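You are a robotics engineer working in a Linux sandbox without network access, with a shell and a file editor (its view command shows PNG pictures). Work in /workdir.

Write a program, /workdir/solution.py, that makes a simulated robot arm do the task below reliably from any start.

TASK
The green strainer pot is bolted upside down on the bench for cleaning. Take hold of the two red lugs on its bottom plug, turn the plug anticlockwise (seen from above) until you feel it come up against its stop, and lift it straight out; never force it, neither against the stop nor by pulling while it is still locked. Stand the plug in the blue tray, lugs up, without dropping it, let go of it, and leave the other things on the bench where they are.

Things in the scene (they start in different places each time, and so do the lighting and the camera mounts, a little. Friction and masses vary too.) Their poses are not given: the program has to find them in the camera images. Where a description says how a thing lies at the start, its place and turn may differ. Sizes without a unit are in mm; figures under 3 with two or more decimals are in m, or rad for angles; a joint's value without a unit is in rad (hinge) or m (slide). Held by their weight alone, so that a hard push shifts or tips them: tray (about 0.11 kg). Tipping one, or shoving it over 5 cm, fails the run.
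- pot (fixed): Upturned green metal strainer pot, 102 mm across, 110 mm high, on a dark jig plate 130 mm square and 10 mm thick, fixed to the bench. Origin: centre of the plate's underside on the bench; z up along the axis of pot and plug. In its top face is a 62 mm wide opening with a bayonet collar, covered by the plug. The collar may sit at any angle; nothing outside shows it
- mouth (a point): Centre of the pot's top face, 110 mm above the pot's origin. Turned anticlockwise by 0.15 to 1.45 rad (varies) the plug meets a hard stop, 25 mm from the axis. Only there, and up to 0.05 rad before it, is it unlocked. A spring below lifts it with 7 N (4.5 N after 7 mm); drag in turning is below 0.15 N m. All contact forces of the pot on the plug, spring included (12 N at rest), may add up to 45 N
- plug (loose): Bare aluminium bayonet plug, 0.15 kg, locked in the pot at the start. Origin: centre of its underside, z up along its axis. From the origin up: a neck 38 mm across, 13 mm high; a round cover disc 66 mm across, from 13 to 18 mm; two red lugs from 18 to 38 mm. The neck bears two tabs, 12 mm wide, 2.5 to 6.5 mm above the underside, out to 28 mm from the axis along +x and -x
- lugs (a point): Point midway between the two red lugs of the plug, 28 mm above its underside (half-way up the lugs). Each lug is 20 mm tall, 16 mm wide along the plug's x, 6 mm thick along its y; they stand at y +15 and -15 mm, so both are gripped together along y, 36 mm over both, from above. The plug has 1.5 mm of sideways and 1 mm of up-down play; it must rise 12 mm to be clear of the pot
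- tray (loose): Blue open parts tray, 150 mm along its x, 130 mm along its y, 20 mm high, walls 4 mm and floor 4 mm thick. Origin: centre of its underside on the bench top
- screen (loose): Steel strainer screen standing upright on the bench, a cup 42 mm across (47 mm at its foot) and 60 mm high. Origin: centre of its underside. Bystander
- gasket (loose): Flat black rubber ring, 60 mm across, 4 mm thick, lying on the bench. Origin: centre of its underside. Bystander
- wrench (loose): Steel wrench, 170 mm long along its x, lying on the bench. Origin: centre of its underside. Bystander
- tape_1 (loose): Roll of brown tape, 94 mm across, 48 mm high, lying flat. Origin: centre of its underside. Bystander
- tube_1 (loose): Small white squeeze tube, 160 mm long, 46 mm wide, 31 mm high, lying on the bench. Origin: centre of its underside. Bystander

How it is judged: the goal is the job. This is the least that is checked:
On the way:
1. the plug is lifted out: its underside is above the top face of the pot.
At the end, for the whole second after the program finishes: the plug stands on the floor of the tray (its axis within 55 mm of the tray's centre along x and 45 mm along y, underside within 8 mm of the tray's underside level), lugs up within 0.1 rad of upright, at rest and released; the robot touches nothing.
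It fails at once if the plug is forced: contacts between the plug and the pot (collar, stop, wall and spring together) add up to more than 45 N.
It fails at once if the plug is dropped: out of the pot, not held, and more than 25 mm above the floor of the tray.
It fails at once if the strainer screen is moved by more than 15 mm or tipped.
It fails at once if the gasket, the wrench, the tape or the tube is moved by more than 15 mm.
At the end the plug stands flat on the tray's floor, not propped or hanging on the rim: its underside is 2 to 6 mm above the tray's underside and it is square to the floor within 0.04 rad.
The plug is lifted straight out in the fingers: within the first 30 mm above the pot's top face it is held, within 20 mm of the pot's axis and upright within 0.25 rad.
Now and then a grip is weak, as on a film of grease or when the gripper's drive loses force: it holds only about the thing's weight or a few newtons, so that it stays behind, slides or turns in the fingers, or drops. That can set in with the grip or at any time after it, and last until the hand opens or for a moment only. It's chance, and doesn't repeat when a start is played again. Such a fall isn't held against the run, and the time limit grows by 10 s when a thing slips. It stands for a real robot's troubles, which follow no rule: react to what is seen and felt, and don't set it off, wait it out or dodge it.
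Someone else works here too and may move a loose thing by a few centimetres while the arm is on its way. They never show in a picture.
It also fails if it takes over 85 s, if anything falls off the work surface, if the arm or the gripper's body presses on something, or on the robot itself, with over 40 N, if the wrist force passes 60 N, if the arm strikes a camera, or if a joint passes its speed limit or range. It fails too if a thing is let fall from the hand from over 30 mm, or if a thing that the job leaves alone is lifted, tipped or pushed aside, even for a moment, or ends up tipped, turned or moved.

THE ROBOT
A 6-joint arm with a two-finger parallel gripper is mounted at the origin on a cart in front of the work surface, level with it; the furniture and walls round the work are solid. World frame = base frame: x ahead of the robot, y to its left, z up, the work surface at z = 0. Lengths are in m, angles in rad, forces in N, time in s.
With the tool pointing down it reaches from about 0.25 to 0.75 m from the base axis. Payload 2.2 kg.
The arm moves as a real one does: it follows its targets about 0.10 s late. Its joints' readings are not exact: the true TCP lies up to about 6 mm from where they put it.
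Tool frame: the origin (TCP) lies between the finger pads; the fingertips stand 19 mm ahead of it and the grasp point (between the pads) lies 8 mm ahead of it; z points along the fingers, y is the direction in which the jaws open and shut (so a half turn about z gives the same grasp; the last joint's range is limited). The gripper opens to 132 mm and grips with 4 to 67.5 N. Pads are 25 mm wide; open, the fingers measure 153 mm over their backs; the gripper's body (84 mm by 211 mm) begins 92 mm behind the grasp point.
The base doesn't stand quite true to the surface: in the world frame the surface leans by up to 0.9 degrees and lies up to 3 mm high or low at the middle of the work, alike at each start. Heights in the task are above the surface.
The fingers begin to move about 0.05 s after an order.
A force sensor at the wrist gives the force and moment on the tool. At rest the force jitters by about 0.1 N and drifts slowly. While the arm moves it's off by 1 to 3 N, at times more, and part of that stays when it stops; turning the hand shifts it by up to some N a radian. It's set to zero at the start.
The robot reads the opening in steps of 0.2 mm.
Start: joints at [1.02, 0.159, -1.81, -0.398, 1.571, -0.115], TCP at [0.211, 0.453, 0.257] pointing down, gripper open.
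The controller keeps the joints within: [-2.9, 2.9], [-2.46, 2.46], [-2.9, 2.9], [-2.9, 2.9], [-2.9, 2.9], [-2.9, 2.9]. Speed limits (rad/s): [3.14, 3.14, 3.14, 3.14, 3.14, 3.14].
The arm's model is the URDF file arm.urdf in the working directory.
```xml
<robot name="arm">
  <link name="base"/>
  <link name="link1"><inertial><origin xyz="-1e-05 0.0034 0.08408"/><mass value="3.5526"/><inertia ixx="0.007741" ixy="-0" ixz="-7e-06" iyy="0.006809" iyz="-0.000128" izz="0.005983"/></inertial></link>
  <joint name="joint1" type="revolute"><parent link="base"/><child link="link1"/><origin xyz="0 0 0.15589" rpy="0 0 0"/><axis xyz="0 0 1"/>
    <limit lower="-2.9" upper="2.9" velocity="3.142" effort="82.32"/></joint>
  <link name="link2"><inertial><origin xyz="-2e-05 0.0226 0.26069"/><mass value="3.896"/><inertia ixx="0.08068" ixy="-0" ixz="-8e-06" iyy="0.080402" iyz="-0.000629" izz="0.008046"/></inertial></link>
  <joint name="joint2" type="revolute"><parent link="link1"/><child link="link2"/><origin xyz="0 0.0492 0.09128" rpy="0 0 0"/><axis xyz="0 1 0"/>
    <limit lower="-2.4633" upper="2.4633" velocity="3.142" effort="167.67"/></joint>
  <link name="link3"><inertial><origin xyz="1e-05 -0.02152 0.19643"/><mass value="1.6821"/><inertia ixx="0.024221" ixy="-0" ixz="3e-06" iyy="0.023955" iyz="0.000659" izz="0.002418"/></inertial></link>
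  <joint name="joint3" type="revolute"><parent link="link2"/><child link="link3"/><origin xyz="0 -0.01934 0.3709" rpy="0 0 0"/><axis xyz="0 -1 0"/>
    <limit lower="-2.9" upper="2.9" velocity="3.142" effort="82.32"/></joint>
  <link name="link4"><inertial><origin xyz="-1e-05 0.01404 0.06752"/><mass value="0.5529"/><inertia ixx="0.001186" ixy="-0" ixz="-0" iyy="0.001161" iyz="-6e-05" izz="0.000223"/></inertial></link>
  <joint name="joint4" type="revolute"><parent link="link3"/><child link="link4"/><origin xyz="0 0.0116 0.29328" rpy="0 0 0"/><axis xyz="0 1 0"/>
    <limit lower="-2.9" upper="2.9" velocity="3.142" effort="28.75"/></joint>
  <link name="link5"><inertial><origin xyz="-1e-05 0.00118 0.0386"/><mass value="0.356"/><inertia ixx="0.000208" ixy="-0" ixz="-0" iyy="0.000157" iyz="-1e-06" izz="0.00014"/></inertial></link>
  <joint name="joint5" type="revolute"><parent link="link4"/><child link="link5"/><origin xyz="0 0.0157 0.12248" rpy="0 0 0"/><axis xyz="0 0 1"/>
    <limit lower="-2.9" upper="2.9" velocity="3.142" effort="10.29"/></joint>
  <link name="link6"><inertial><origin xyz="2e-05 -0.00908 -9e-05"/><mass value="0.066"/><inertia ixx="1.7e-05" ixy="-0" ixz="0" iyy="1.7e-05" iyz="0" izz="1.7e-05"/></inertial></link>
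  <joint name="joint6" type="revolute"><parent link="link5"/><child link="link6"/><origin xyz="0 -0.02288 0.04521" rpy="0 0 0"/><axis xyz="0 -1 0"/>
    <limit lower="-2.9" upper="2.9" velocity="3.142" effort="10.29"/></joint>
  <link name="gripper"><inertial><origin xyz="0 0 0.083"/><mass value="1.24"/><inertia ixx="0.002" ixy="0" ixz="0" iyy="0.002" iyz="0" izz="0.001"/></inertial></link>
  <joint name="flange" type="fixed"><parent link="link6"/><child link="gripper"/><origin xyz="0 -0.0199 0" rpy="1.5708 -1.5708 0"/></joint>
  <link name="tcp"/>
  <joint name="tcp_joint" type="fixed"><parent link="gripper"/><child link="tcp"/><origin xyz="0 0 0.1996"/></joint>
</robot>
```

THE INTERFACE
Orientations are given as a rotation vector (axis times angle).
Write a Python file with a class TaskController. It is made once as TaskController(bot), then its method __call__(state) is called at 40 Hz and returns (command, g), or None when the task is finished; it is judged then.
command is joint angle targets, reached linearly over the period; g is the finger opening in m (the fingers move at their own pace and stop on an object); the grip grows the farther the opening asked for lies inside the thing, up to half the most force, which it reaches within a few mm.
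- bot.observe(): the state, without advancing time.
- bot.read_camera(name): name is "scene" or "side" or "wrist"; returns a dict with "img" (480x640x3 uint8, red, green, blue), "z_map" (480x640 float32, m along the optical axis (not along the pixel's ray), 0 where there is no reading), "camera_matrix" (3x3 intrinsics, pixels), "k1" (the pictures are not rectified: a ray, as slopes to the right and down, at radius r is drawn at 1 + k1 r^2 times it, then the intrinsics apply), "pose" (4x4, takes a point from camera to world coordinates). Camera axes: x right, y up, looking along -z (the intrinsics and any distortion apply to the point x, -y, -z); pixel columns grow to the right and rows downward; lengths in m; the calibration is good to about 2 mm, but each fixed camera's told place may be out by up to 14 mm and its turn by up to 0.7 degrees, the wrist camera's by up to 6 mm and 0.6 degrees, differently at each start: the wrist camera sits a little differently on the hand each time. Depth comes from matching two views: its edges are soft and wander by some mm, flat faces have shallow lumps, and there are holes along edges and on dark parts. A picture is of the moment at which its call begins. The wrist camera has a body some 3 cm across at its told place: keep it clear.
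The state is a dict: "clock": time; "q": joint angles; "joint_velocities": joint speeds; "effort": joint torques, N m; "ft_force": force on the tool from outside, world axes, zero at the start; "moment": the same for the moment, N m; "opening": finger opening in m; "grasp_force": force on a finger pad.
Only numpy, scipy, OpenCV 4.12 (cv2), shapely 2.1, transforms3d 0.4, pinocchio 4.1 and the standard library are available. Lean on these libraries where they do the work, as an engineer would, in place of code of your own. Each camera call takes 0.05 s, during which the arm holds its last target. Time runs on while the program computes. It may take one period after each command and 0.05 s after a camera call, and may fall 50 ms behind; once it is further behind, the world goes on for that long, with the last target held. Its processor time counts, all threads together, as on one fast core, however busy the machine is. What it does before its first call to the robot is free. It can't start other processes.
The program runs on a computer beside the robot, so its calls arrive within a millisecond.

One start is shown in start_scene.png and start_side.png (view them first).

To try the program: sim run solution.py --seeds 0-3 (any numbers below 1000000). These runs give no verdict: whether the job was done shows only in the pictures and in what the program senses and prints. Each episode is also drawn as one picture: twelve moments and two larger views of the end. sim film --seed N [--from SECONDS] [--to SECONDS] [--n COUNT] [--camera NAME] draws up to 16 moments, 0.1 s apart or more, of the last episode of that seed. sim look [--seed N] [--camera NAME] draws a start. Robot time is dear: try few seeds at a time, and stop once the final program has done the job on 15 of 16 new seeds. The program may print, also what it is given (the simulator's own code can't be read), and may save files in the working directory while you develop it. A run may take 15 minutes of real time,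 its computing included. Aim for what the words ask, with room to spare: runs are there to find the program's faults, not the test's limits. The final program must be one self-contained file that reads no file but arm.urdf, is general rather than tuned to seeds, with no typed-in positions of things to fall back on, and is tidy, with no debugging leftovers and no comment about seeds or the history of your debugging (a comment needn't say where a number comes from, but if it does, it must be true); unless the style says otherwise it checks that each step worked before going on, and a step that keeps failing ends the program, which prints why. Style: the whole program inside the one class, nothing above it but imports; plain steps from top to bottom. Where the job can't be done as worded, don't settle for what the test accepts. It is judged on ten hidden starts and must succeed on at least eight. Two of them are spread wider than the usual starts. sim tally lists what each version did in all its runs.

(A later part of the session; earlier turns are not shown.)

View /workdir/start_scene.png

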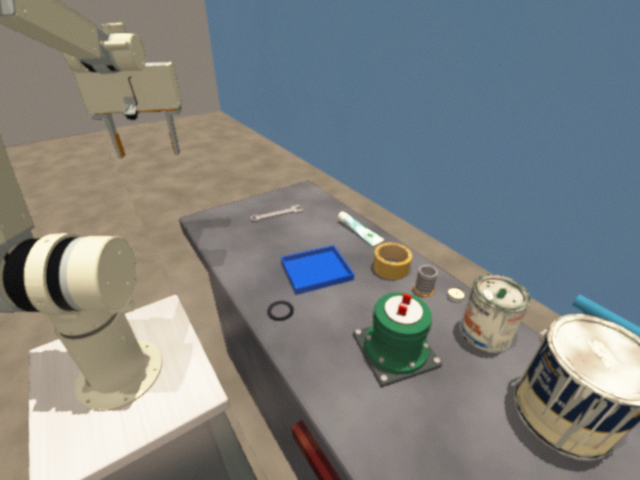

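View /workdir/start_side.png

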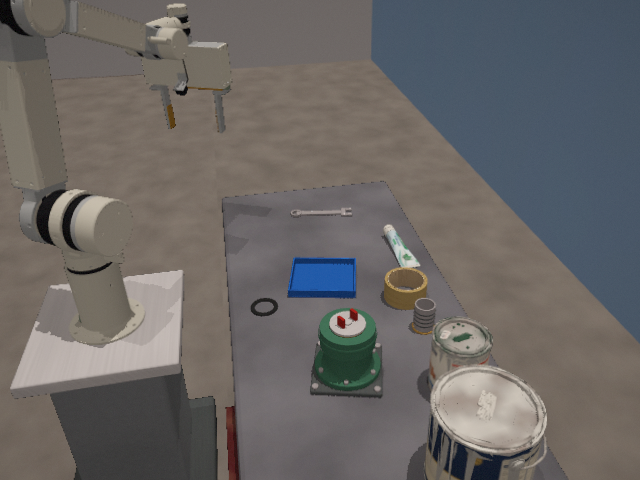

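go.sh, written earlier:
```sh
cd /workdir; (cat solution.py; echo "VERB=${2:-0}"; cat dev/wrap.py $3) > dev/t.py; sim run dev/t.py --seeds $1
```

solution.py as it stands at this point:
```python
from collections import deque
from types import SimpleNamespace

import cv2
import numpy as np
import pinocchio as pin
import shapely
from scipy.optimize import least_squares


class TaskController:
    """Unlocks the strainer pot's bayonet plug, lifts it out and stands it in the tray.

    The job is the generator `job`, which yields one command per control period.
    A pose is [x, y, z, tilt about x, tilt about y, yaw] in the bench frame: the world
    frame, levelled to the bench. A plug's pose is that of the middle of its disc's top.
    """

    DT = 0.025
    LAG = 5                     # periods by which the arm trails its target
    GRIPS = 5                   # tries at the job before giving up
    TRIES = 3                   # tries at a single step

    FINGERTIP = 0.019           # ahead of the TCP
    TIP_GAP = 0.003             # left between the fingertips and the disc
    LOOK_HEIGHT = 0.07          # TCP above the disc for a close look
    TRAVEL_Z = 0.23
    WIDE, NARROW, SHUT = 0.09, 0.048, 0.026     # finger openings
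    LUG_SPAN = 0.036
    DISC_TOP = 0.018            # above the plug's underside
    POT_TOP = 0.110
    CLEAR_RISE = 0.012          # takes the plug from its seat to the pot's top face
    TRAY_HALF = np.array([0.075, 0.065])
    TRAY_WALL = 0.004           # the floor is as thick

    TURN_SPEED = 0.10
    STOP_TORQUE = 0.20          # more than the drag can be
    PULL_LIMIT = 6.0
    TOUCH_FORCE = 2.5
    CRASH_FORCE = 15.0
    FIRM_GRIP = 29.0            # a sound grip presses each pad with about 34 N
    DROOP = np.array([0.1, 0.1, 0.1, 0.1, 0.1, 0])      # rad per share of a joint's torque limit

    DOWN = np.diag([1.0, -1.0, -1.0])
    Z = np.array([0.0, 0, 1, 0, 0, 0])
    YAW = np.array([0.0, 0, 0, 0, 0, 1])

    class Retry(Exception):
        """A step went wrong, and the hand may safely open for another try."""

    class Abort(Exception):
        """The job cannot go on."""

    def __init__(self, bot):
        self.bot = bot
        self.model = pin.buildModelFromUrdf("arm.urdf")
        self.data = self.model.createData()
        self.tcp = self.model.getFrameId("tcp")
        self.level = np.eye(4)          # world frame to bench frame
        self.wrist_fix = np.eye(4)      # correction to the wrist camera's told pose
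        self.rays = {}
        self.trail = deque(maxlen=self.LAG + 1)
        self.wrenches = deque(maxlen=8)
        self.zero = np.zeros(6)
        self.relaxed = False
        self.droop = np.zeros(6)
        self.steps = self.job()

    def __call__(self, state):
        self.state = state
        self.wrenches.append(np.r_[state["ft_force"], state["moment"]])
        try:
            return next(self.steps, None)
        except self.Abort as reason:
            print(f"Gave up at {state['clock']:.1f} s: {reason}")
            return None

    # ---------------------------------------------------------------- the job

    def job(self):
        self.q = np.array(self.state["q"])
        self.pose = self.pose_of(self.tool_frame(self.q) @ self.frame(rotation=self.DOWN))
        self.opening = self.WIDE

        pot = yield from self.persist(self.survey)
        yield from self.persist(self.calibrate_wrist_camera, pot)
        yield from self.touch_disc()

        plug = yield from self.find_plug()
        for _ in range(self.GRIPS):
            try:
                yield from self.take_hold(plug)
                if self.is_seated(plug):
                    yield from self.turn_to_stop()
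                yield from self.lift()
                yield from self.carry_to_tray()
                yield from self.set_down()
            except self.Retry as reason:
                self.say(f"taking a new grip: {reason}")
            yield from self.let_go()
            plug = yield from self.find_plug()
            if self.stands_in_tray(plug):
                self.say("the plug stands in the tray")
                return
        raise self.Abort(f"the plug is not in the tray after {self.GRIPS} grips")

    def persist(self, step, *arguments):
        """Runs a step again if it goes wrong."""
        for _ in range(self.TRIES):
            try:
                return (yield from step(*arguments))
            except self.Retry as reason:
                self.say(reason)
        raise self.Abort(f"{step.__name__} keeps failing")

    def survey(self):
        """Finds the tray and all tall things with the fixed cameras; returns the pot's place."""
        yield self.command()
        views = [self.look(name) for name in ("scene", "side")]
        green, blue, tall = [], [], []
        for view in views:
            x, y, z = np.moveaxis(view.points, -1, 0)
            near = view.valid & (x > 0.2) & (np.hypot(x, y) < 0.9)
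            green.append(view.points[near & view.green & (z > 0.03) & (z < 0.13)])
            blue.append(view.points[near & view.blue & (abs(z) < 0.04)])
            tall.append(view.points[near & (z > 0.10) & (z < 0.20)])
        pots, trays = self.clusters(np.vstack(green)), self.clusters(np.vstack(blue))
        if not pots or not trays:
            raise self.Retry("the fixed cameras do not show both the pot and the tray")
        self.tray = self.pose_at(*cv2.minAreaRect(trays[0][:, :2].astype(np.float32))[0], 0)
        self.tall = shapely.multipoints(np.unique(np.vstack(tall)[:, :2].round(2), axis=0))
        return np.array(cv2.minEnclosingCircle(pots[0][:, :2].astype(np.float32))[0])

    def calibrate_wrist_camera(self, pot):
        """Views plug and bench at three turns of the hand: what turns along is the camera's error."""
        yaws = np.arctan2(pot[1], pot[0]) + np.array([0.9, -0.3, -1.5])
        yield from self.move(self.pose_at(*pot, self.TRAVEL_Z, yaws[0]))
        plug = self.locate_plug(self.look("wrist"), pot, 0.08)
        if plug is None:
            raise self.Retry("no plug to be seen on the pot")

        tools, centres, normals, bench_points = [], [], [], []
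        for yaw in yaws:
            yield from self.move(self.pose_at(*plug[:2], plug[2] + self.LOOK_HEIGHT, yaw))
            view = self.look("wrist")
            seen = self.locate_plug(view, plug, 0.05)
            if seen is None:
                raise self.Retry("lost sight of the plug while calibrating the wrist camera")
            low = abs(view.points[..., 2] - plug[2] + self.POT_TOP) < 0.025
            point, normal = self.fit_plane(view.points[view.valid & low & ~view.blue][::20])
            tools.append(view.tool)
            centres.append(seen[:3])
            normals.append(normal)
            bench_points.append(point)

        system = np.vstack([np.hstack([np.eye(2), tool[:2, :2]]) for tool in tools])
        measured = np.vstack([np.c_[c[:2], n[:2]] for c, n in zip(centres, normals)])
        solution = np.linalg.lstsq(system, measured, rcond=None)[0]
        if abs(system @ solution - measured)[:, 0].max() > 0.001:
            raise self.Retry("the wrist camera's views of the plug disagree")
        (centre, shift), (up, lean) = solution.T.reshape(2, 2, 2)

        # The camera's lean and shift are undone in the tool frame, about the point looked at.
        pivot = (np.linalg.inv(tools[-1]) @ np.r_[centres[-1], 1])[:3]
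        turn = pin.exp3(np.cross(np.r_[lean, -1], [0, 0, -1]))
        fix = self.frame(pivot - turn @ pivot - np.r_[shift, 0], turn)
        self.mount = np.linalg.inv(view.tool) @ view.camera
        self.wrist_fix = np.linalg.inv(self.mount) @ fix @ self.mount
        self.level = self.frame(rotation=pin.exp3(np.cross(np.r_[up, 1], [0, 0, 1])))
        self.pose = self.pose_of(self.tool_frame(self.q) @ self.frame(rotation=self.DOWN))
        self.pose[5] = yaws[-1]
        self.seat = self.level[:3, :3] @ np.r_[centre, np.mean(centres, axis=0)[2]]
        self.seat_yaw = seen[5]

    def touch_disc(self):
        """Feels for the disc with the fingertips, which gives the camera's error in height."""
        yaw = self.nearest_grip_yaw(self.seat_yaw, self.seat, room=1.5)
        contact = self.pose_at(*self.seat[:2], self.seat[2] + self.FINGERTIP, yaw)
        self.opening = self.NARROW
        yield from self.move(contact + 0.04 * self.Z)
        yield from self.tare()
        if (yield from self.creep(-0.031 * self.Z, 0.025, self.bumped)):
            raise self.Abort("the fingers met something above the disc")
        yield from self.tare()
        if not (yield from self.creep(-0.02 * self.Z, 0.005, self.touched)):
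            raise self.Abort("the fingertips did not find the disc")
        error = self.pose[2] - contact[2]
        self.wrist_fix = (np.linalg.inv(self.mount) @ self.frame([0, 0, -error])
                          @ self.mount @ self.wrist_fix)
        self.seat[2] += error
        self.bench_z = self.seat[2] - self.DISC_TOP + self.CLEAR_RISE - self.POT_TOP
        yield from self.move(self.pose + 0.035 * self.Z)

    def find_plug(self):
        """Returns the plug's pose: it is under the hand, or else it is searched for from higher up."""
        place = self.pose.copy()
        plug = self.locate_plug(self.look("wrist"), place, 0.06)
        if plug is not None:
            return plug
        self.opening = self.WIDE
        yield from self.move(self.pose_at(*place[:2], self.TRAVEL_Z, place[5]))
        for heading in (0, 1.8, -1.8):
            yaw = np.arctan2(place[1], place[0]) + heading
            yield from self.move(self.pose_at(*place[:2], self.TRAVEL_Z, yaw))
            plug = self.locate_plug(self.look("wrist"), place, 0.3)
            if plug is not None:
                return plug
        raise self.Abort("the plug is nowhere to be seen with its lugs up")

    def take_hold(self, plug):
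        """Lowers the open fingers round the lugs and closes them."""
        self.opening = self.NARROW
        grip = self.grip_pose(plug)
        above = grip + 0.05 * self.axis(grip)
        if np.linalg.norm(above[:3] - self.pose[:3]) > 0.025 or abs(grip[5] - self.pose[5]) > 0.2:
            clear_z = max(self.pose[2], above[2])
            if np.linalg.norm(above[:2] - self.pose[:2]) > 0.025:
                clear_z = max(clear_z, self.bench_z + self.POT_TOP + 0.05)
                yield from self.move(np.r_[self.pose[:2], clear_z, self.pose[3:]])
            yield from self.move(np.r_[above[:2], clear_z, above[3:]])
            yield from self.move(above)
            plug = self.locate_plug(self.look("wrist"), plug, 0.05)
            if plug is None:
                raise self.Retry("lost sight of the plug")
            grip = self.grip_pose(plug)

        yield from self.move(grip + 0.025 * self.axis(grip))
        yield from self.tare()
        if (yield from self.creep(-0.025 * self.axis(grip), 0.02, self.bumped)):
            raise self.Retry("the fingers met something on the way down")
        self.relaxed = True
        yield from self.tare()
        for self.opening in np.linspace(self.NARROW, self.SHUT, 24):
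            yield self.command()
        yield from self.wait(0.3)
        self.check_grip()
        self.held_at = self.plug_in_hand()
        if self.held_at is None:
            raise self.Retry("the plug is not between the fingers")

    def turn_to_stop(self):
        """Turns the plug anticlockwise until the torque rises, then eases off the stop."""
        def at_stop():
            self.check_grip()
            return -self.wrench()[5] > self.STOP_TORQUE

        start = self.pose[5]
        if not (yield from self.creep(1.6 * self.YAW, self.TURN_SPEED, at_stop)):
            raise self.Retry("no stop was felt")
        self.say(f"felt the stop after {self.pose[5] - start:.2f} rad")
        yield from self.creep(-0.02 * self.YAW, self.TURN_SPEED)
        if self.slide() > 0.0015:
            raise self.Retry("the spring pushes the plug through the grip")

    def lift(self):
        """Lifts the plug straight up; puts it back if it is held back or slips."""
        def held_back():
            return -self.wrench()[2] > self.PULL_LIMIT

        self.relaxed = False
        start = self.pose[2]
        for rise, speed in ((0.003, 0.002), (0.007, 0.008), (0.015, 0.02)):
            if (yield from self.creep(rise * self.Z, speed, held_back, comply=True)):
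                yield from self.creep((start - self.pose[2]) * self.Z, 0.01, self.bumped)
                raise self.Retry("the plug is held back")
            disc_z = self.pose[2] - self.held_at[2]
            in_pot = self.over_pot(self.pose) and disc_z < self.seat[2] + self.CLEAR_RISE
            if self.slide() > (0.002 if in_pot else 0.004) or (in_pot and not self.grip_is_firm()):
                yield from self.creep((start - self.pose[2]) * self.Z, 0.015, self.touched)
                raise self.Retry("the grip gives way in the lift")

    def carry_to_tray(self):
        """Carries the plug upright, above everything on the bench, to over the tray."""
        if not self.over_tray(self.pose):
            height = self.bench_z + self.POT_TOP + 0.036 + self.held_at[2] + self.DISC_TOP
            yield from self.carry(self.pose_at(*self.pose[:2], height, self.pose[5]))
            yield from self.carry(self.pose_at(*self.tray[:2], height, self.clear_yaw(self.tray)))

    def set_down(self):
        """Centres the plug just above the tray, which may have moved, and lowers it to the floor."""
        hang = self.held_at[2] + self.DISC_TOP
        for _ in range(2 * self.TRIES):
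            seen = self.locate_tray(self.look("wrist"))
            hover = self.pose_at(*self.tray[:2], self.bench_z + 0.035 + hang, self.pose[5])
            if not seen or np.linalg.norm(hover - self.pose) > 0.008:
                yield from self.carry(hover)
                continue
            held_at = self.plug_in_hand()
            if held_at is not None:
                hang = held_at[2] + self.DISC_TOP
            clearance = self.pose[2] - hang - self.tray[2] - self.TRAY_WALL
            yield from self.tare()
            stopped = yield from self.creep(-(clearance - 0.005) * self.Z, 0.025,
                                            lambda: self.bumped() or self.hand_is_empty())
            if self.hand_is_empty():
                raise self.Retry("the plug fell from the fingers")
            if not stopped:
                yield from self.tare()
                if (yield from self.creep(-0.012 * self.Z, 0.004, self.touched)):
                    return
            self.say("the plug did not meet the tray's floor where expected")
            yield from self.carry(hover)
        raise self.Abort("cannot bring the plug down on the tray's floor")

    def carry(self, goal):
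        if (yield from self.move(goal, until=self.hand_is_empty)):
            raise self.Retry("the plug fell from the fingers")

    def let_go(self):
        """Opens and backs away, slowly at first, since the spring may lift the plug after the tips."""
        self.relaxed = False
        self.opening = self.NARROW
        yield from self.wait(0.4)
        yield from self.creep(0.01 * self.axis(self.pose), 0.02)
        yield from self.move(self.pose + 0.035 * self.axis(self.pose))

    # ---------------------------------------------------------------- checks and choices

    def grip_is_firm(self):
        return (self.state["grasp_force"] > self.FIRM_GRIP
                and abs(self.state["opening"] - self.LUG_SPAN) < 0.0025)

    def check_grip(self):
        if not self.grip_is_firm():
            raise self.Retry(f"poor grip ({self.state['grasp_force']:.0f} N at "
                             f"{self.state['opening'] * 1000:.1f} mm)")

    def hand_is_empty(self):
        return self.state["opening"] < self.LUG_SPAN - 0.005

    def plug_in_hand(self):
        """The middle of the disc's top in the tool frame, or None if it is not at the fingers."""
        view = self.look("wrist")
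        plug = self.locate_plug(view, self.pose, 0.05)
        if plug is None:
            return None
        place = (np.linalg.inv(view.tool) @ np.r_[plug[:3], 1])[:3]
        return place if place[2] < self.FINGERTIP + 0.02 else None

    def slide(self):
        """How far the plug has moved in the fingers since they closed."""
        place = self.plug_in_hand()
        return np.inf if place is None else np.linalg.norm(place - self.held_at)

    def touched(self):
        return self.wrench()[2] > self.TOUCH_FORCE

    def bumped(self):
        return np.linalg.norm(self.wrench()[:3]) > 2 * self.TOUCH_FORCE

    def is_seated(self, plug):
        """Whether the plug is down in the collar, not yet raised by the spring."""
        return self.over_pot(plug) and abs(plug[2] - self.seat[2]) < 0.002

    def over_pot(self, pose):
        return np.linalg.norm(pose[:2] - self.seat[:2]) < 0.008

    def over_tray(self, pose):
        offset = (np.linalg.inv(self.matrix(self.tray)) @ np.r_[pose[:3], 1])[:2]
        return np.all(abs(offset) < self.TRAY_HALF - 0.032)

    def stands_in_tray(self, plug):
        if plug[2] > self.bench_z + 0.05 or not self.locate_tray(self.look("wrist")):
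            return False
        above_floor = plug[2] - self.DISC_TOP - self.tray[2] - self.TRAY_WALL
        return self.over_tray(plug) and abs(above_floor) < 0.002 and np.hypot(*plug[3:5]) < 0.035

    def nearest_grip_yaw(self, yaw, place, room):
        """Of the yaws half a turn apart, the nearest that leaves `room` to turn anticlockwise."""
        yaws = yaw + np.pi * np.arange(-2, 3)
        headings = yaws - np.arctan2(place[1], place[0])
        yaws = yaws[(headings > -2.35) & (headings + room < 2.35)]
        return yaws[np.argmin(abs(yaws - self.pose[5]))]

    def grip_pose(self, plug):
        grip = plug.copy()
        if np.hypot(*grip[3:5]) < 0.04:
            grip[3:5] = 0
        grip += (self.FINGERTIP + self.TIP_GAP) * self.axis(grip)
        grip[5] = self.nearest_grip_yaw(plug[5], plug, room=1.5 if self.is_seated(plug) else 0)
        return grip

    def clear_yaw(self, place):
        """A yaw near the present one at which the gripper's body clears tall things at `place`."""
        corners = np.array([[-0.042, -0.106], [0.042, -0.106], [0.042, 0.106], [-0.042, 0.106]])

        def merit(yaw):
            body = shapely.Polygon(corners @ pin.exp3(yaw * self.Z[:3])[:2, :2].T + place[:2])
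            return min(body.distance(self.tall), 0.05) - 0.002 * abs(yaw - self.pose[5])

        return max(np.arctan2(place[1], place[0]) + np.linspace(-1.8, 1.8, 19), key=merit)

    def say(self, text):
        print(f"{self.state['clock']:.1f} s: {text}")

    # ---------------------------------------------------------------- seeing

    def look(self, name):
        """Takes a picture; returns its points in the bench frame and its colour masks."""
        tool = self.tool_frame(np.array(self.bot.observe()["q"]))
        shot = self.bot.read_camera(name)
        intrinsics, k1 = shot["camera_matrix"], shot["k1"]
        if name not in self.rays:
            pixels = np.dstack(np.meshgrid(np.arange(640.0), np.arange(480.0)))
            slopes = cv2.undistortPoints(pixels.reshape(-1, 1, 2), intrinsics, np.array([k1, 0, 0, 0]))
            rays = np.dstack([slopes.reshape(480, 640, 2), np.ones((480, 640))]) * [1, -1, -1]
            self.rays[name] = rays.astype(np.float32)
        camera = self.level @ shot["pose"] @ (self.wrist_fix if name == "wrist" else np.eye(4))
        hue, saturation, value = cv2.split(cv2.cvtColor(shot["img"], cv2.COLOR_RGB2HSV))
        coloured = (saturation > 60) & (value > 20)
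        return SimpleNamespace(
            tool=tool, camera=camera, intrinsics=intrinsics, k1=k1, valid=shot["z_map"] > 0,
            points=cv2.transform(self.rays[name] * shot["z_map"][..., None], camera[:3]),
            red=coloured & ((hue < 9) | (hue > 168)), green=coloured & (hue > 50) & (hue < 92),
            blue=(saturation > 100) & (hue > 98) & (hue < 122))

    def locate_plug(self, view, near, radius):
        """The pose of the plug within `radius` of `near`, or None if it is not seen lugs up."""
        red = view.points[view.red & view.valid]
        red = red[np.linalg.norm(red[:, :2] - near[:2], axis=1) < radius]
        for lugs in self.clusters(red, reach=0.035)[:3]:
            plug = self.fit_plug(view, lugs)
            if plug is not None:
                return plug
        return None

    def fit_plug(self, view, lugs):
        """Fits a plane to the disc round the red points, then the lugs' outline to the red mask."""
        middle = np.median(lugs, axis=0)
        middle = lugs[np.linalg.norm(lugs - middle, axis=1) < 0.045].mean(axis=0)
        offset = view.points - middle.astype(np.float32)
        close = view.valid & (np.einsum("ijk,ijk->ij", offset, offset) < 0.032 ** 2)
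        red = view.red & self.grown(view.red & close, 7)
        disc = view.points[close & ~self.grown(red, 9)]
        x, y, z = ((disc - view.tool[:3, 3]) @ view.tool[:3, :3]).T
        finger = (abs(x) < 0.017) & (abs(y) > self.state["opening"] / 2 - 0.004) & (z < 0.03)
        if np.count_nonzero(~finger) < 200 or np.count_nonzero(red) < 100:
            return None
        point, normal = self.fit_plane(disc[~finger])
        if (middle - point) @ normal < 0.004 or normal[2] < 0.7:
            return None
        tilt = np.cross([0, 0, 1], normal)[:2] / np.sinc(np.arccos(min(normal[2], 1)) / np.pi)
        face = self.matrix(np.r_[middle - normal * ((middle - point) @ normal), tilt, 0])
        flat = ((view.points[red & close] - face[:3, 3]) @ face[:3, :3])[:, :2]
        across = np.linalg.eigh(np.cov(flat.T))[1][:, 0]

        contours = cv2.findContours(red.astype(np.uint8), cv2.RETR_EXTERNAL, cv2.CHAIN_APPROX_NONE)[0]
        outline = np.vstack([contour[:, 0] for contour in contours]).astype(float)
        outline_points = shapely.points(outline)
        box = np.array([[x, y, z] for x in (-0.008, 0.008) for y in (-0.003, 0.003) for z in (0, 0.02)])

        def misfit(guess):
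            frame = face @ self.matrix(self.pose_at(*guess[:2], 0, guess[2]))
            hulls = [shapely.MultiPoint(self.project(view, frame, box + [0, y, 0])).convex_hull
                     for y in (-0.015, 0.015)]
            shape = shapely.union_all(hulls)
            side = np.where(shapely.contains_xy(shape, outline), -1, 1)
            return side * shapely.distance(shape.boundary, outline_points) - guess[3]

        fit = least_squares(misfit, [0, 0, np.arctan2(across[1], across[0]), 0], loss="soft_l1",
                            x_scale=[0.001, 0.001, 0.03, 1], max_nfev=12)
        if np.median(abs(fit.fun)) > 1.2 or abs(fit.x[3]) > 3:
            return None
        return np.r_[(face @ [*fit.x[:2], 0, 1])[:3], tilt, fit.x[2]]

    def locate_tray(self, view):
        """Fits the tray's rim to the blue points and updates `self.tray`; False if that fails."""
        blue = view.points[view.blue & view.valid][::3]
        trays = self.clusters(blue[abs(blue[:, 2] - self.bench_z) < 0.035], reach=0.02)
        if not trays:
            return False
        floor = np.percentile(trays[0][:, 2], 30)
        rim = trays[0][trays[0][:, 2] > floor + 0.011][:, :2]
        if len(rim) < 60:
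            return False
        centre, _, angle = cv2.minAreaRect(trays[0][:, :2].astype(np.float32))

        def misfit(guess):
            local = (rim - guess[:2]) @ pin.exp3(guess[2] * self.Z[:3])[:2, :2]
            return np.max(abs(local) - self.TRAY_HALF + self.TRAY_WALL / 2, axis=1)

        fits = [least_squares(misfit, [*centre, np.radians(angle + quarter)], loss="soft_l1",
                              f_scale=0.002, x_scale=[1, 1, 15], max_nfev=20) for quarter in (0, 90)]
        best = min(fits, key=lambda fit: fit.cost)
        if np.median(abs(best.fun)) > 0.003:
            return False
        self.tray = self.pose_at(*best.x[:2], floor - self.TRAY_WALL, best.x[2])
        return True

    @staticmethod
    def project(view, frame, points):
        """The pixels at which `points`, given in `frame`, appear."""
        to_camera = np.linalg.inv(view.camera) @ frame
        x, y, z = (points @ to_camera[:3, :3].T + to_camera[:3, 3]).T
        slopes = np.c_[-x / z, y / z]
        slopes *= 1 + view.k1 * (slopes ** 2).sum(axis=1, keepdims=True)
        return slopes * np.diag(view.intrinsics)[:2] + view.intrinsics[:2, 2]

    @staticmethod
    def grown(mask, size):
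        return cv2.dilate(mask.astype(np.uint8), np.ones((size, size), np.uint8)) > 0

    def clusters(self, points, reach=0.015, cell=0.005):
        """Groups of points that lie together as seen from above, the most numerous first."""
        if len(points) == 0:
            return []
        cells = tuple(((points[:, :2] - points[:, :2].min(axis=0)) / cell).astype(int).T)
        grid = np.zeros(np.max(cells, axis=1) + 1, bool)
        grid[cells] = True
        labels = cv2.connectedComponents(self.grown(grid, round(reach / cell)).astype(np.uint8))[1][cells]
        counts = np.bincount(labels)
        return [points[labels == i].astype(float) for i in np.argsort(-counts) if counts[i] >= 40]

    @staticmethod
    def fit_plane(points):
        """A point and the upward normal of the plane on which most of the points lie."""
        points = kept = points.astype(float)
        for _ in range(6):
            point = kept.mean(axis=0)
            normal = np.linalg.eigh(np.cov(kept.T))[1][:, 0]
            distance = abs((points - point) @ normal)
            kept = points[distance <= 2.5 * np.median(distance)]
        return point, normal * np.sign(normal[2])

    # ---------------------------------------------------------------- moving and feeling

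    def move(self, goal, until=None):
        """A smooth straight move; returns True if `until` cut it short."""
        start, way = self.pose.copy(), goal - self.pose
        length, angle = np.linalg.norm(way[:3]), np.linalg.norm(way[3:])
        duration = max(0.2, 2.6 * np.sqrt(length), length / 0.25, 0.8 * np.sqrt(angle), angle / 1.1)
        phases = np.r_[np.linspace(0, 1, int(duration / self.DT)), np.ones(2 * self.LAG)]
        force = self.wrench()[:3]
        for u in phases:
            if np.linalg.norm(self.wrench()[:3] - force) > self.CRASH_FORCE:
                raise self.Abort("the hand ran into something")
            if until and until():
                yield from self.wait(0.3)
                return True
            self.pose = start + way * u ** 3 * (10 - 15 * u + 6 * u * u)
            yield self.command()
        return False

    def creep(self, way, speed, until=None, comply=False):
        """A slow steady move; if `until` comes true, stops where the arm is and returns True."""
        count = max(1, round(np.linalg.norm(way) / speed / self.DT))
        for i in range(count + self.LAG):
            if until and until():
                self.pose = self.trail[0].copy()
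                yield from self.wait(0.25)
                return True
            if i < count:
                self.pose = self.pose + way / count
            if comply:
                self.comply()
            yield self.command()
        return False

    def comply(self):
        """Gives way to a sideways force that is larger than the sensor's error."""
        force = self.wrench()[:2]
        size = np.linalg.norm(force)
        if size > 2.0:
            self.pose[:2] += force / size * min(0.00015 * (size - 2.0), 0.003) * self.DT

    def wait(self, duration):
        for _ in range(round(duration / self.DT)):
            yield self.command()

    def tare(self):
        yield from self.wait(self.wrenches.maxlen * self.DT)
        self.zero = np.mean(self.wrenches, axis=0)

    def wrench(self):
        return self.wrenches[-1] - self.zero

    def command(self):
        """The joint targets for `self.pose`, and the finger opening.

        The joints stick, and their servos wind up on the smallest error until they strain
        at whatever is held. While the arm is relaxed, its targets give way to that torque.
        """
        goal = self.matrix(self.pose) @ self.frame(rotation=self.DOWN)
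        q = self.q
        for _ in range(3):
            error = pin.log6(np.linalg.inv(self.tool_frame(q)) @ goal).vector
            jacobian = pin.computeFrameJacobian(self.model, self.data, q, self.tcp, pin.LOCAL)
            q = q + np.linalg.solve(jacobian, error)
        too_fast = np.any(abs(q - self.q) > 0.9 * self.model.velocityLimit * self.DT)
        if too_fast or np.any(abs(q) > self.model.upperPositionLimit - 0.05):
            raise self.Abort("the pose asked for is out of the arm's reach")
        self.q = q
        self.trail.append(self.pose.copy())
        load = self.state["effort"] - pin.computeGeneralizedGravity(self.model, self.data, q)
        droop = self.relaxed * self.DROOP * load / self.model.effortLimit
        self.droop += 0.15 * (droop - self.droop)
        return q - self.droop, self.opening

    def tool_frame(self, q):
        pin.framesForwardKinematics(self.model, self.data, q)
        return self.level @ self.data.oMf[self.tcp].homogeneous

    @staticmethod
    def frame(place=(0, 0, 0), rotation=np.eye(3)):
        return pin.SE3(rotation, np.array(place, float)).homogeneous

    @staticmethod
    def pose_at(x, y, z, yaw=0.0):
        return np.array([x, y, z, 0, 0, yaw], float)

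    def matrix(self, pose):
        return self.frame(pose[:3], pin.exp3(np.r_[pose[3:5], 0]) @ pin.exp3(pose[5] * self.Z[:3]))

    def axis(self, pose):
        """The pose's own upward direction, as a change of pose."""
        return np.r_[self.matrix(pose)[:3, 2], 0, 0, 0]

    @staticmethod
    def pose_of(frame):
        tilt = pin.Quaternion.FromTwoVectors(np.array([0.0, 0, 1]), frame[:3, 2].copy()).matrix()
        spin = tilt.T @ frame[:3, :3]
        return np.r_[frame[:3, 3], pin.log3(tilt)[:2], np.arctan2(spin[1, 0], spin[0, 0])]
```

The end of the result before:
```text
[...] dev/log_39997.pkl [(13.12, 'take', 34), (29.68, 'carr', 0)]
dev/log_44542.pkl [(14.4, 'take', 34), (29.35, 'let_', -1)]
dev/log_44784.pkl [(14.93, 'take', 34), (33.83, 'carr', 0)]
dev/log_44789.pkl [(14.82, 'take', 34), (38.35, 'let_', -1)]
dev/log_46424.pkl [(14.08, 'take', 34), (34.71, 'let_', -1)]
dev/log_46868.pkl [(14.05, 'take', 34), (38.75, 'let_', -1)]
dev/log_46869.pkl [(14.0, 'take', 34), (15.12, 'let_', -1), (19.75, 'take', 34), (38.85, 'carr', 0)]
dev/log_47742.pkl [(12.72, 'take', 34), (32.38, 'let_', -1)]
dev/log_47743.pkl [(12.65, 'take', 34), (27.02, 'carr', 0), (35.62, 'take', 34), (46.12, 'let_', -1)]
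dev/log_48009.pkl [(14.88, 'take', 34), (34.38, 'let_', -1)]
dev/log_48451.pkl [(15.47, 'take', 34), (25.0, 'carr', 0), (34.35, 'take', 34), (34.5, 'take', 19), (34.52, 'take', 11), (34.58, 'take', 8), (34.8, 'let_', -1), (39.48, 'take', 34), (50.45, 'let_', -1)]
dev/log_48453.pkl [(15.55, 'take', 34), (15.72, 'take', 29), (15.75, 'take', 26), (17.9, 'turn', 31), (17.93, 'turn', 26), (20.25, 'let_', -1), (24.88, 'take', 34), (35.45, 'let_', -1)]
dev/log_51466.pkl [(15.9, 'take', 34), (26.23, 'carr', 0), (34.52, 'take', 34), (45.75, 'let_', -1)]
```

```bash
cd /workdir; python3 - <<'E'
s=open('solution.py').read()
def rep(a,b):
    global s
    assert s.count(a)==1,(s.count(a),a)
    s=s.replace(a,b)
i=s.index('            clearance = self.pose[2]');j=s.index('            self.say("the plug did not meet')
s=s[:i]+'''            landing_z = self.tray[2] + self.TRAY_WALL + hang
            yield from self.tare()
            borne = yield from self.creep((landing_z + 0.005 - self.pose[2]) * self.Z, 0.025,
                                          lambda: self.bumped() or self.hand_is_empty())
            if self.hand_is_empty():
                raise self.Retry("the plug fell from the fingers")
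            if not borne:
                yield from self.tare()
                borne = yield from self.creep(-0.012 * self.Z, 0.004, self.touched)
            if borne and self.pose[2] < landing_z + 0.009:
                return
'''+s[j:]
rep('''        for self.opening in np.linspace(self.NARROW, self.SHUT, 24):
''','''        for opening in np.linspace(self.NARROW, self.SHUT, 24):
            self.opening = opening
''')
open('solution.py','w').write(s)
E
cat > dev/inj.py <<'E'

B2=TaskController
class TaskController(B2):
    n=0; gone=False
    def mode(s): return min((46868,44542,48009),key=lambda k:abs(k-s.seat[0]*1e5))
    def turn_to_stop(s):
        s.n+=1
        if s.mode()==46868 and s.n==1:
            yield from s.creep(.6*s.YAW,.1)
        else: yield from super().turn_to_stop()
    def locate_tray(s,v):
        r=super().locate_tray(v)
        if r and not s.gone and s.mode()!=46868:
            s.tray[:3]+=s.matrix(s.tray)[:3,1]*(.04 if s.mode()==44542 else .056)
            if s.mode()==48009: s.tray[2]+=.012
        return r
    def set_down(s):
        yield from super().set_down()
        s.gone=True
    def find_plug(s):
        p=yield from super().find_plug(); print('   found',p); return p
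E
bash dev/go.sh 0 0 dev/inj.py; bash dev/go.sh 6-7 0 dev/inj.py
```

```text
seed 0: ran (48.48 s)
  peaks (forces smoothed over 0.04 s; joint_speed as a share of its limit): {'wrist_N': 12.59, 'joint_speed': 0.67}
  printed:
        clusters [3028, 116]    clusters [7732]   found [ 0.4674  0.0526  0.1118  0.0004 -0.0005 -1.2569]
    21.7 s: taking a new grip: the plug is held back
       found [ 0.4669  0.0527  0.1117 -0.0014 -0.0004  2.4936]
    34.8 s: felt the stop after 0.76 rad
       found [ 0.5151 -0.1666  0.0185  0.0017 -0.0009  2.6326]
        final off [ 0.6965 -0.1862 22.2332] tilt [ 0.0017 -0.0009] seat [0.4687 0.0524 0.1117] tray [ 0.5144 -0.1664]
    47.1 s: the plug stands in the tray
    log 46869 | touch xy 3.0 z -2.4..5.1 Mz 0.04 | take_ xy 2.4 z -2.4..2.6 Mz 0.05 | turn_ xy 4.9 z -1.1..5.3 Mz 0.21 | lift xy 9.8 z -9.0..5.1 Mz 0.12 | set_d xy 2.2 z -3.9..4.2 Mz 0.02
seed 0 drawn, picture: /workdir/pics/film_20_0.png
1 run
seed 6: ran (47.45 s, 0.05 s of it while the program computed)
  peaks (forces smoothed over 0.04 s; joint_speed as a share of its limit): {'wrist_N': 7.72, 'joint_speed': 0.67}
  printed:
        clusters [2925, 119]    clusters [7186]   found [ 0.4444  0.1239  0.1118  0.0018  0.0009 -0.8171]
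    19.2 s: felt the stop after 0.39 rad
       found [ 0.505  -0.1676  0.0201 -0.0732  0.007   2.7228]
       found [ 0.5084 -0.1279  0.0186  0.0039  0.0005  2.6984]
        final off [ 0.7121  0.4787 22.2496] tilt [0.0039 0.0005] seat [0.4454 0.1243 0.1116] tray [ 0.5077 -0.1284]
    46.0 s: the plug stands in the tray
    log 44544 | touch xy 3.7 z -2.1..4.8 Mz 0.05 | take_ xy 2.8 z -0.9..2.9 Mz 0.03 | turn_ xy 5.3 z 0.1..6.2 Mz 0.26 | lift xy 2.5 z -2.9..5.3 Mz 0.04 | set_d xy 2.3 z -4.9..5.6 Mz 0.03
seed 7: ran (52.26 s, 0.06 s of it while the program computed)
  peaks (forces smoothed over 0.04 s; joint_speed as a share of its limit): {'wrist_N': 6.79, 'joint_speed': 0.67}
  printed:
        clusters [3594, 72]    clusters [4348]   found [ 0.4794 -0.1236  0.112   0.0017  0.0003 -1.0135]
    24.1 s: felt the stop after 0.83 rad
       found [0.4151 0.1859 0.0227 0.5387 0.1221 2.9838]
       found [0.4247 0.1451 0.0163 0.0001 0.0039 2.9872]
        final off [ 1.8624 -0.1826 22.2963] tilt [0.0001 0.0039] seat [ 0.4801 -0.1236  0.1119] tray [0.4228 0.1453]
    50.8 s: the plug stands in the tray
    log 48008 | touch xy 3.2 z -2.5..4.7 Mz 0.03 | take_ xy 4.0 z -1.2..3.4 Mz 0.05 | turn_ xy 5.2 z 0.1..6.1 Mz 0.27 | lift xy 5.1 z -2.3..5.6 Mz 0.11 | set_d xy 2.2 z -3.4..5.0 Mz 0.05
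seed 6 drawn, picture: /workdir/pics/film_22_6.png
seed 7 drawn, picture: /workdir/pics/film_22_7.png
2 run
```

```bash
cd /workdir; sed -n 1,345p solution.py; awk 'length>105' solution.py
```

```text
from collections import deque
from types import SimpleNamespace

import cv2
import numpy as np
import pinocchio as pin
import shapely
from scipy.optimize import least_squares


class TaskController:
    """Unlocks the strainer pot's bayonet plug, lifts it out and stands it in the tray.

    The job is the generator `job`, which yields one command per control period.
    A pose is [x, y, z, tilt about x, tilt about y, yaw] in the bench frame: the world
    frame, levelled to the bench. A plug's pose is that of the middle of its disc's top.
    """

    DT = 0.025
    LAG = 5                     # periods by which the arm trails its target
    GRIPS = 5                   # tries at the job before giving up
    TRIES = 3                   # tries at a single step

    FINGERTIP = 0.019           # ahead of the TCP
    TIP_GAP = 0.003             # left between the fingertips and the disc
    LOOK_HEIGHT = 0.07          # TCP above the disc for a close look
    TRAVEL_Z = 0.23
    WIDE, NARROW, SHUT = 0.09, 0.048, 0.026     # finger openings
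    LUG_SPAN = 0.036
    DISC_TOP = 0.018            # above the plug's underside
    POT_TOP = 0.110
    CLEAR_RISE = 0.012          # takes the plug from its seat to the pot's top face
    TRAY_HALF = np.array([0.075, 0.065])
    TRAY_WALL = 0.004           # the floor is as thick

    TURN_SPEED = 0.10
    STOP_TORQUE = 0.20          # more than the drag can be
    PULL_LIMIT = 6.0
    TOUCH_FORCE = 2.5
    CRASH_FORCE = 15.0
    FIRM_GRIP = 29.0            # a sound grip presses each pad with about 34 N
    DROOP = np.array([0.1, 0.1, 0.1, 0.1, 0.1, 0])      # rad per share of a joint's torque limit

    DOWN = np.diag([1.0, -1.0, -1.0])
    Z = np.array([0.0, 0, 1, 0, 0, 0])
    YAW = np.array([0.0, 0, 0, 0, 0, 1])

    class Retry(Exception):
        """A step went wrong, and the hand may safely open for another try."""

    class Abort(Exception):
        """The job cannot go on."""

    def __init__(self, bot):
        self.bot = bot
        self.model = pin.buildModelFromUrdf("arm.urdf")
        self.data = self.model.createData()
        self.tcp = self.model.getFrameId("tcp")
        self.level = np.eye(4)          # world frame to bench frame
        self.wrist_fix = np.eye(4)      # correction to the wrist camera's told pose
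        self.rays = {}
        self.trail = deque(maxlen=self.LAG + 1)
        self.wrenches = deque(maxlen=8)
        self.zero = np.zeros(6)
        self.relaxed = False
        self.droop = np.zeros(6)
        self.steps = self.job()

    def __call__(self, state):
        self.state = state
        self.wrenches.append(np.r_[state["ft_force"], state["moment"]])
        try:
            return next(self.steps, None)
        except self.Abort as reason:
            print(f"Gave up at {state['clock']:.1f} s: {reason}")
            return None

    # ---------------------------------------------------------------- the job

    def job(self):
        self.q = np.array(self.state["q"])
        self.pose = self.pose_of(self.tool_frame(self.q) @ self.frame(rotation=self.DOWN))
        self.opening = self.WIDE

        pot = yield from self.persist(self.survey)
        yield from self.persist(self.calibrate_wrist_camera, pot)
        yield from self.touch_disc()

        plug = yield from self.find_plug()
        for _ in range(self.GRIPS):
            try:
                yield from self.take_hold(plug)
                if self.is_seated(plug):
                    yield from self.turn_to_stop()
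                yield from self.lift()
                yield from self.carry_to_tray()
                yield from self.set_down()
            except self.Retry as reason:
                self.say(f"taking a new grip: {reason}")
            yield from self.let_go()
            plug = yield from self.find_plug()
            if self.stands_in_tray(plug):
                self.say("the plug stands in the tray")
                return
        raise self.Abort(f"the plug is not in the tray after {self.GRIPS} grips")

    def persist(self, step, *arguments):
        """Runs a step again if it goes wrong."""
        for _ in range(self.TRIES):
            try:
                return (yield from step(*arguments))
            except self.Retry as reason:
                self.say(reason)
        raise self.Abort(f"{step.__name__} keeps failing")

    def survey(self):
        """Finds the tray and all tall things with the fixed cameras; returns the pot's place."""
        yield self.command()
        views = [self.look(name) for name in ("scene", "side")]
        green, blue, tall = [], [], []
        for view in views:
            x, y, z = np.moveaxis(view.points, -1, 0)
            near = view.valid & (x > 0.2) & (np.hypot(x, y) < 0.9)
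            green.append(view.points[near & view.green & (z > 0.03) & (z < 0.13)])
            blue.append(view.points[near & view.blue & (abs(z) < 0.04)])
            tall.append(view.points[near & (z > 0.10) & (z < 0.20)])
        pots, trays = self.clusters(np.vstack(green)), self.clusters(np.vstack(blue))
        if not pots or not trays:
            raise self.Retry("the fixed cameras do not show both the pot and the tray")
        self.tray = self.pose_at(*cv2.minAreaRect(trays[0][:, :2].astype(np.float32))[0], 0)
        self.tall = shapely.multipoints(np.unique(np.vstack(tall)[:, :2].round(2), axis=0))
        return np.array(cv2.minEnclosingCircle(pots[0][:, :2].astype(np.float32))[0])

    def calibrate_wrist_camera(self, pot):
        """Views plug and bench at three turns of the hand: what turns along is the camera's error."""
        yaws = np.arctan2(pot[1], pot[0]) + np.array([0.9, -0.3, -1.5])
        yield from self.move(self.pose_at(*pot, self.TRAVEL_Z, yaws[0]))
        plug = self.locate_plug(self.look("wrist"), pot, 0.08)
        if plug is None:
            raise self.Retry("no plug to be seen on the pot")

        tools, centres, normals, bench_points = [], [], [], []
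        for yaw in yaws:
            yield from self.move(self.pose_at(*plug[:2], plug[2] + self.LOOK_HEIGHT, yaw))
            view = self.look("wrist")
            seen = self.locate_plug(view, plug, 0.05)
            if seen is None:
                raise self.Retry("lost sight of the plug while calibrating the wrist camera")
            low = abs(view.points[..., 2] - plug[2] + self.POT_TOP) < 0.025
            point, normal = self.fit_plane(view.points[view.valid & low & ~view.blue][::20])
            tools.append(view.tool)
            centres.append(seen[:3])
            normals.append(normal)
            bench_points.append(point)

        system = np.vstack([np.hstack([np.eye(2), tool[:2, :2]]) for tool in tools])
        measured = np.vstack([np.c_[c[:2], n[:2]] for c, n in zip(centres, normals)])
        solution = np.linalg.lstsq(system, measured, rcond=None)[0]
        if abs(system @ solution - measured)[:, 0].max() > 0.001:
            raise self.Retry("the wrist camera's views of the plug disagree")
        (centre, shift), (up, lean) = solution.T.reshape(2, 2, 2)

        # The camera's lean and shift are undone in the tool frame, about the point looked at.
        pivot = (np.linalg.inv(tools[-1]) @ np.r_[centres[-1], 1])[:3]
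        turn = pin.exp3(np.cross(np.r_[lean, -1], [0, 0, -1]))
        fix = self.frame(pivot - turn @ pivot - np.r_[shift, 0], turn)
        self.mount = np.linalg.inv(view.tool) @ view.camera
        self.wrist_fix = np.linalg.inv(self.mount) @ fix @ self.mount
        self.level = self.frame(rotation=pin.exp3(np.cross(np.r_[up, 1], [0, 0, 1])))
        self.pose = self.pose_of(self.tool_frame(self.q) @ self.frame(rotation=self.DOWN))
        self.pose[5] = yaws[-1]
        self.seat = self.level[:3, :3] @ np.r_[centre, np.mean(centres, axis=0)[2]]
        self.seat_yaw = seen[5]

    def touch_disc(self):
        """Feels for the disc with the fingertips, which gives the camera's error in height."""
        yaw = self.nearest_grip_yaw(self.seat_yaw, self.seat, room=1.5)
        contact = self.pose_at(*self.seat[:2], self.seat[2] + self.FINGERTIP, yaw)
        self.opening = self.NARROW
        yield from self.move(contact + 0.04 * self.Z)
        yield from self.tare()
        if (yield from self.creep(-0.031 * self.Z, 0.025, self.bumped)):
            raise self.Abort("the fingers met something above the disc")
        yield from self.tare()
        if not (yield from self.creep(-0.02 * self.Z, 0.005, self.touched)):
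            raise self.Abort("the fingertips did not find the disc")
        error = self.pose[2] - contact[2]
        self.wrist_fix = (np.linalg.inv(self.mount) @ self.frame([0, 0, -error])
                          @ self.mount @ self.wrist_fix)
        self.seat[2] += error
        self.bench_z = self.seat[2] - self.DISC_TOP + self.CLEAR_RISE - self.POT_TOP
        yield from self.move(self.pose + 0.035 * self.Z)

    def find_plug(self):
        """Returns the plug's pose: it is under the hand, or else it is searched for from higher up."""
        place = self.pose.copy()
        plug = self.locate_plug(self.look("wrist"), place, 0.06)
        if plug is not None:
            return plug
        self.opening = self.WIDE
        yield from self.move(self.pose_at(*place[:2], self.TRAVEL_Z, place[5]))
        for heading in (0, 1.8, -1.8):
            yaw = np.arctan2(place[1], place[0]) + heading
            yield from self.move(self.pose_at(*place[:2], self.TRAVEL_Z, yaw))
            plug = self.locate_plug(self.look("wrist"), place, 0.3)
            if plug is not None:
                return plug
        raise self.Abort("the plug is nowhere to be seen with its lugs up")

    def take_hold(self, plug):
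        """Lowers the open fingers round the lugs and closes them."""
        self.opening = self.NARROW
        grip = self.grip_pose(plug)
        above = grip + 0.05 * self.axis(grip)
        if np.linalg.norm(above[:3] - self.pose[:3]) > 0.025 or abs(grip[5] - self.pose[5]) > 0.2:
            clear_z = max(self.pose[2], above[2])
            if np.linalg.norm(above[:2] - self.pose[:2]) > 0.025:
                clear_z = max(clear_z, self.bench_z + self.POT_TOP + 0.05)
                yield from self.move(np.r_[self.pose[:2], clear_z, self.pose[3:]])
            yield from self.move(np.r_[above[:2], clear_z, above[3:]])
            yield from self.move(above)
            plug = self.locate_plug(self.look("wrist"), plug, 0.05)
            if plug is None:
                raise self.Retry("lost sight of the plug")
            grip = self.grip_pose(plug)

        yield from self.move(grip + 0.025 * self.axis(grip))
        yield from self.tare()
        if (yield from self.creep(-0.025 * self.axis(grip), 0.02, self.bumped)):
            raise self.Retry("the fingers met something on the way down")
        self.relaxed = True
        yield from self.tare()
        for opening in np.linspace(self.NARROW, self.SHUT, 24):
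            self.opening = opening
            yield self.command()
        yield from self.wait(0.3)
        self.check_grip()
        self.held_at = self.plug_in_hand()
        if self.held_at is None:
            raise self.Retry("the plug is not between the fingers")

    def turn_to_stop(self):
        """Turns the plug anticlockwise until the torque rises, then eases off the stop."""
        def at_stop():
            self.check_grip()
            return -self.wrench()[5] > self.STOP_TORQUE

        start = self.pose[5]
        if not (yield from self.creep(1.6 * self.YAW, self.TURN_SPEED, at_stop)):
            raise self.Retry("no stop was felt")
        self.say(f"felt the stop after {self.pose[5] - start:.2f} rad")
        yield from self.creep(-0.02 * self.YAW, self.TURN_SPEED)
        if self.slide() > 0.0015:
            raise self.Retry("the spring pushes the plug through the grip")

    def lift(self):
        """Lifts the plug straight up; puts it back if it is held back or slips."""
        def held_back():
            return -self.wrench()[2] > self.PULL_LIMIT

        self.relaxed = False
        start = self.pose[2]
        for rise, speed in ((0.003, 0.002), (0.007, 0.008), (0.015, 0.02)):
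            if (yield from self.creep(rise * self.Z, speed, held_back, comply=True)):
                yield from self.creep((start - self.pose[2]) * self.Z, 0.01, self.bumped)
                raise self.Retry("the plug is held back")
            disc_z = self.pose[2] - self.held_at[2]
            in_pot = self.over_pot(self.pose) and disc_z < self.seat[2] + self.CLEAR_RISE
            if self.slide() > (0.002 if in_pot else 0.004) or (in_pot and not self.grip_is_firm()):
                yield from self.creep((start - self.pose[2]) * self.Z, 0.015, self.touched)
                raise self.Retry("the grip gives way in the lift")

    def carry_to_tray(self):
        """Carries the plug upright, above everything on the bench, to over the tray."""
        if not self.over_tray(self.pose):
            height = self.bench_z + self.POT_TOP + 0.036 + self.held_at[2] + self.DISC_TOP
            yield from self.carry(self.pose_at(*self.pose[:2], height, self.pose[5]))
            yield from self.carry(self.pose_at(*self.tray[:2], height, self.clear_yaw(self.tray)))

    def set_down(self):
        """Centres the plug just above the tray, which may have moved, and lowers it to the floor."""
        hang = self.held_at[2] + self.DISC_TOP
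        for _ in range(2 * self.TRIES):
            seen = self.locate_tray(self.look("wrist"))
            hover = self.pose_at(*self.tray[:2], self.bench_z + 0.035 + hang, self.pose[5])
            if not seen or np.linalg.norm(hover - self.pose) > 0.008:
                yield from self.carry(hover)
                continue
            held_at = self.plug_in_hand()
            if held_at is not None:
                hang = held_at[2] + self.DISC_TOP
            landing_z = self.tray[2] + self.TRAY_WALL + hang
            yield from self.tare()
            borne = yield from self.creep((landing_z + 0.005 - self.pose[2]) * self.Z, 0.025,
                                          lambda: self.bumped() or self.hand_is_empty())
            if self.hand_is_empty():
                raise self.Retry("the plug fell from the fingers")
            if not borne:
                yield from self.tare()
                borne = yield from self.creep(-0.012 * self.Z, 0.004, self.touched)
            if borne and self.pose[2] < landing_z + 0.009:
                return
            self.say("the plug did not meet the tray's floor where expected")
            yield from self.carry(hover)
        raise self.Abort("cannot bring the plug down on the tray's floor")

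    def carry(self, goal):
        if (yield from self.move(goal, until=self.hand_is_empty)):
            raise self.Retry("the plug fell from the fingers")

    def let_go(self):
        """Opens and backs away, slowly at first, since the spring may lift the plug after the tips."""
        self.relaxed = False
        self.opening = self.NARROW
        yield from self.wait(0.4)
        yield from self.creep(0.01 * self.axis(self.pose), 0.02)
        yield from self.move(self.pose + 0.035 * self.axis(self.pose))

    # ---------------------------------------------------------------- checks and choices

    def grip_is_firm(self):
        return (self.state["grasp_force"] > self.FIRM_GRIP
                and abs(self.state["opening"] - self.LUG_SPAN) < 0.0025)

    def check_grip(self):
        if not self.grip_is_firm():
            raise self.Retry(f"poor grip ({self.state['grasp_force']:.0f} N at "
                             f"{self.state['opening'] * 1000:.1f} mm)")

    def hand_is_empty(self):
        return self.state["opening"] < self.LUG_SPAN - 0.005

    def plug_in_hand(self):
        """The middle of the disc's top in the tool frame, or None if it is not at the fingers."""
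        view = self.look("wrist")
        plug = self.locate_plug(view, self.pose, 0.05)
        if plug is None:
            return None
        place = (np.linalg.inv(view.tool) @ np.r_[plug[:3], 1])[:3]
        return place if place[2] < self.FINGERTIP + 0.02 else None

    def slide(self):
        """How far the plug has moved in the fingers since they closed."""
        place = self.plug_in_hand()
        return np.inf if place is None else np.linalg.norm(place - self.held_at)
        labels = cv2.connectedComponents(self.grown(grid, round(reach / cell)).astype(np.uint8))[1][cells]
```

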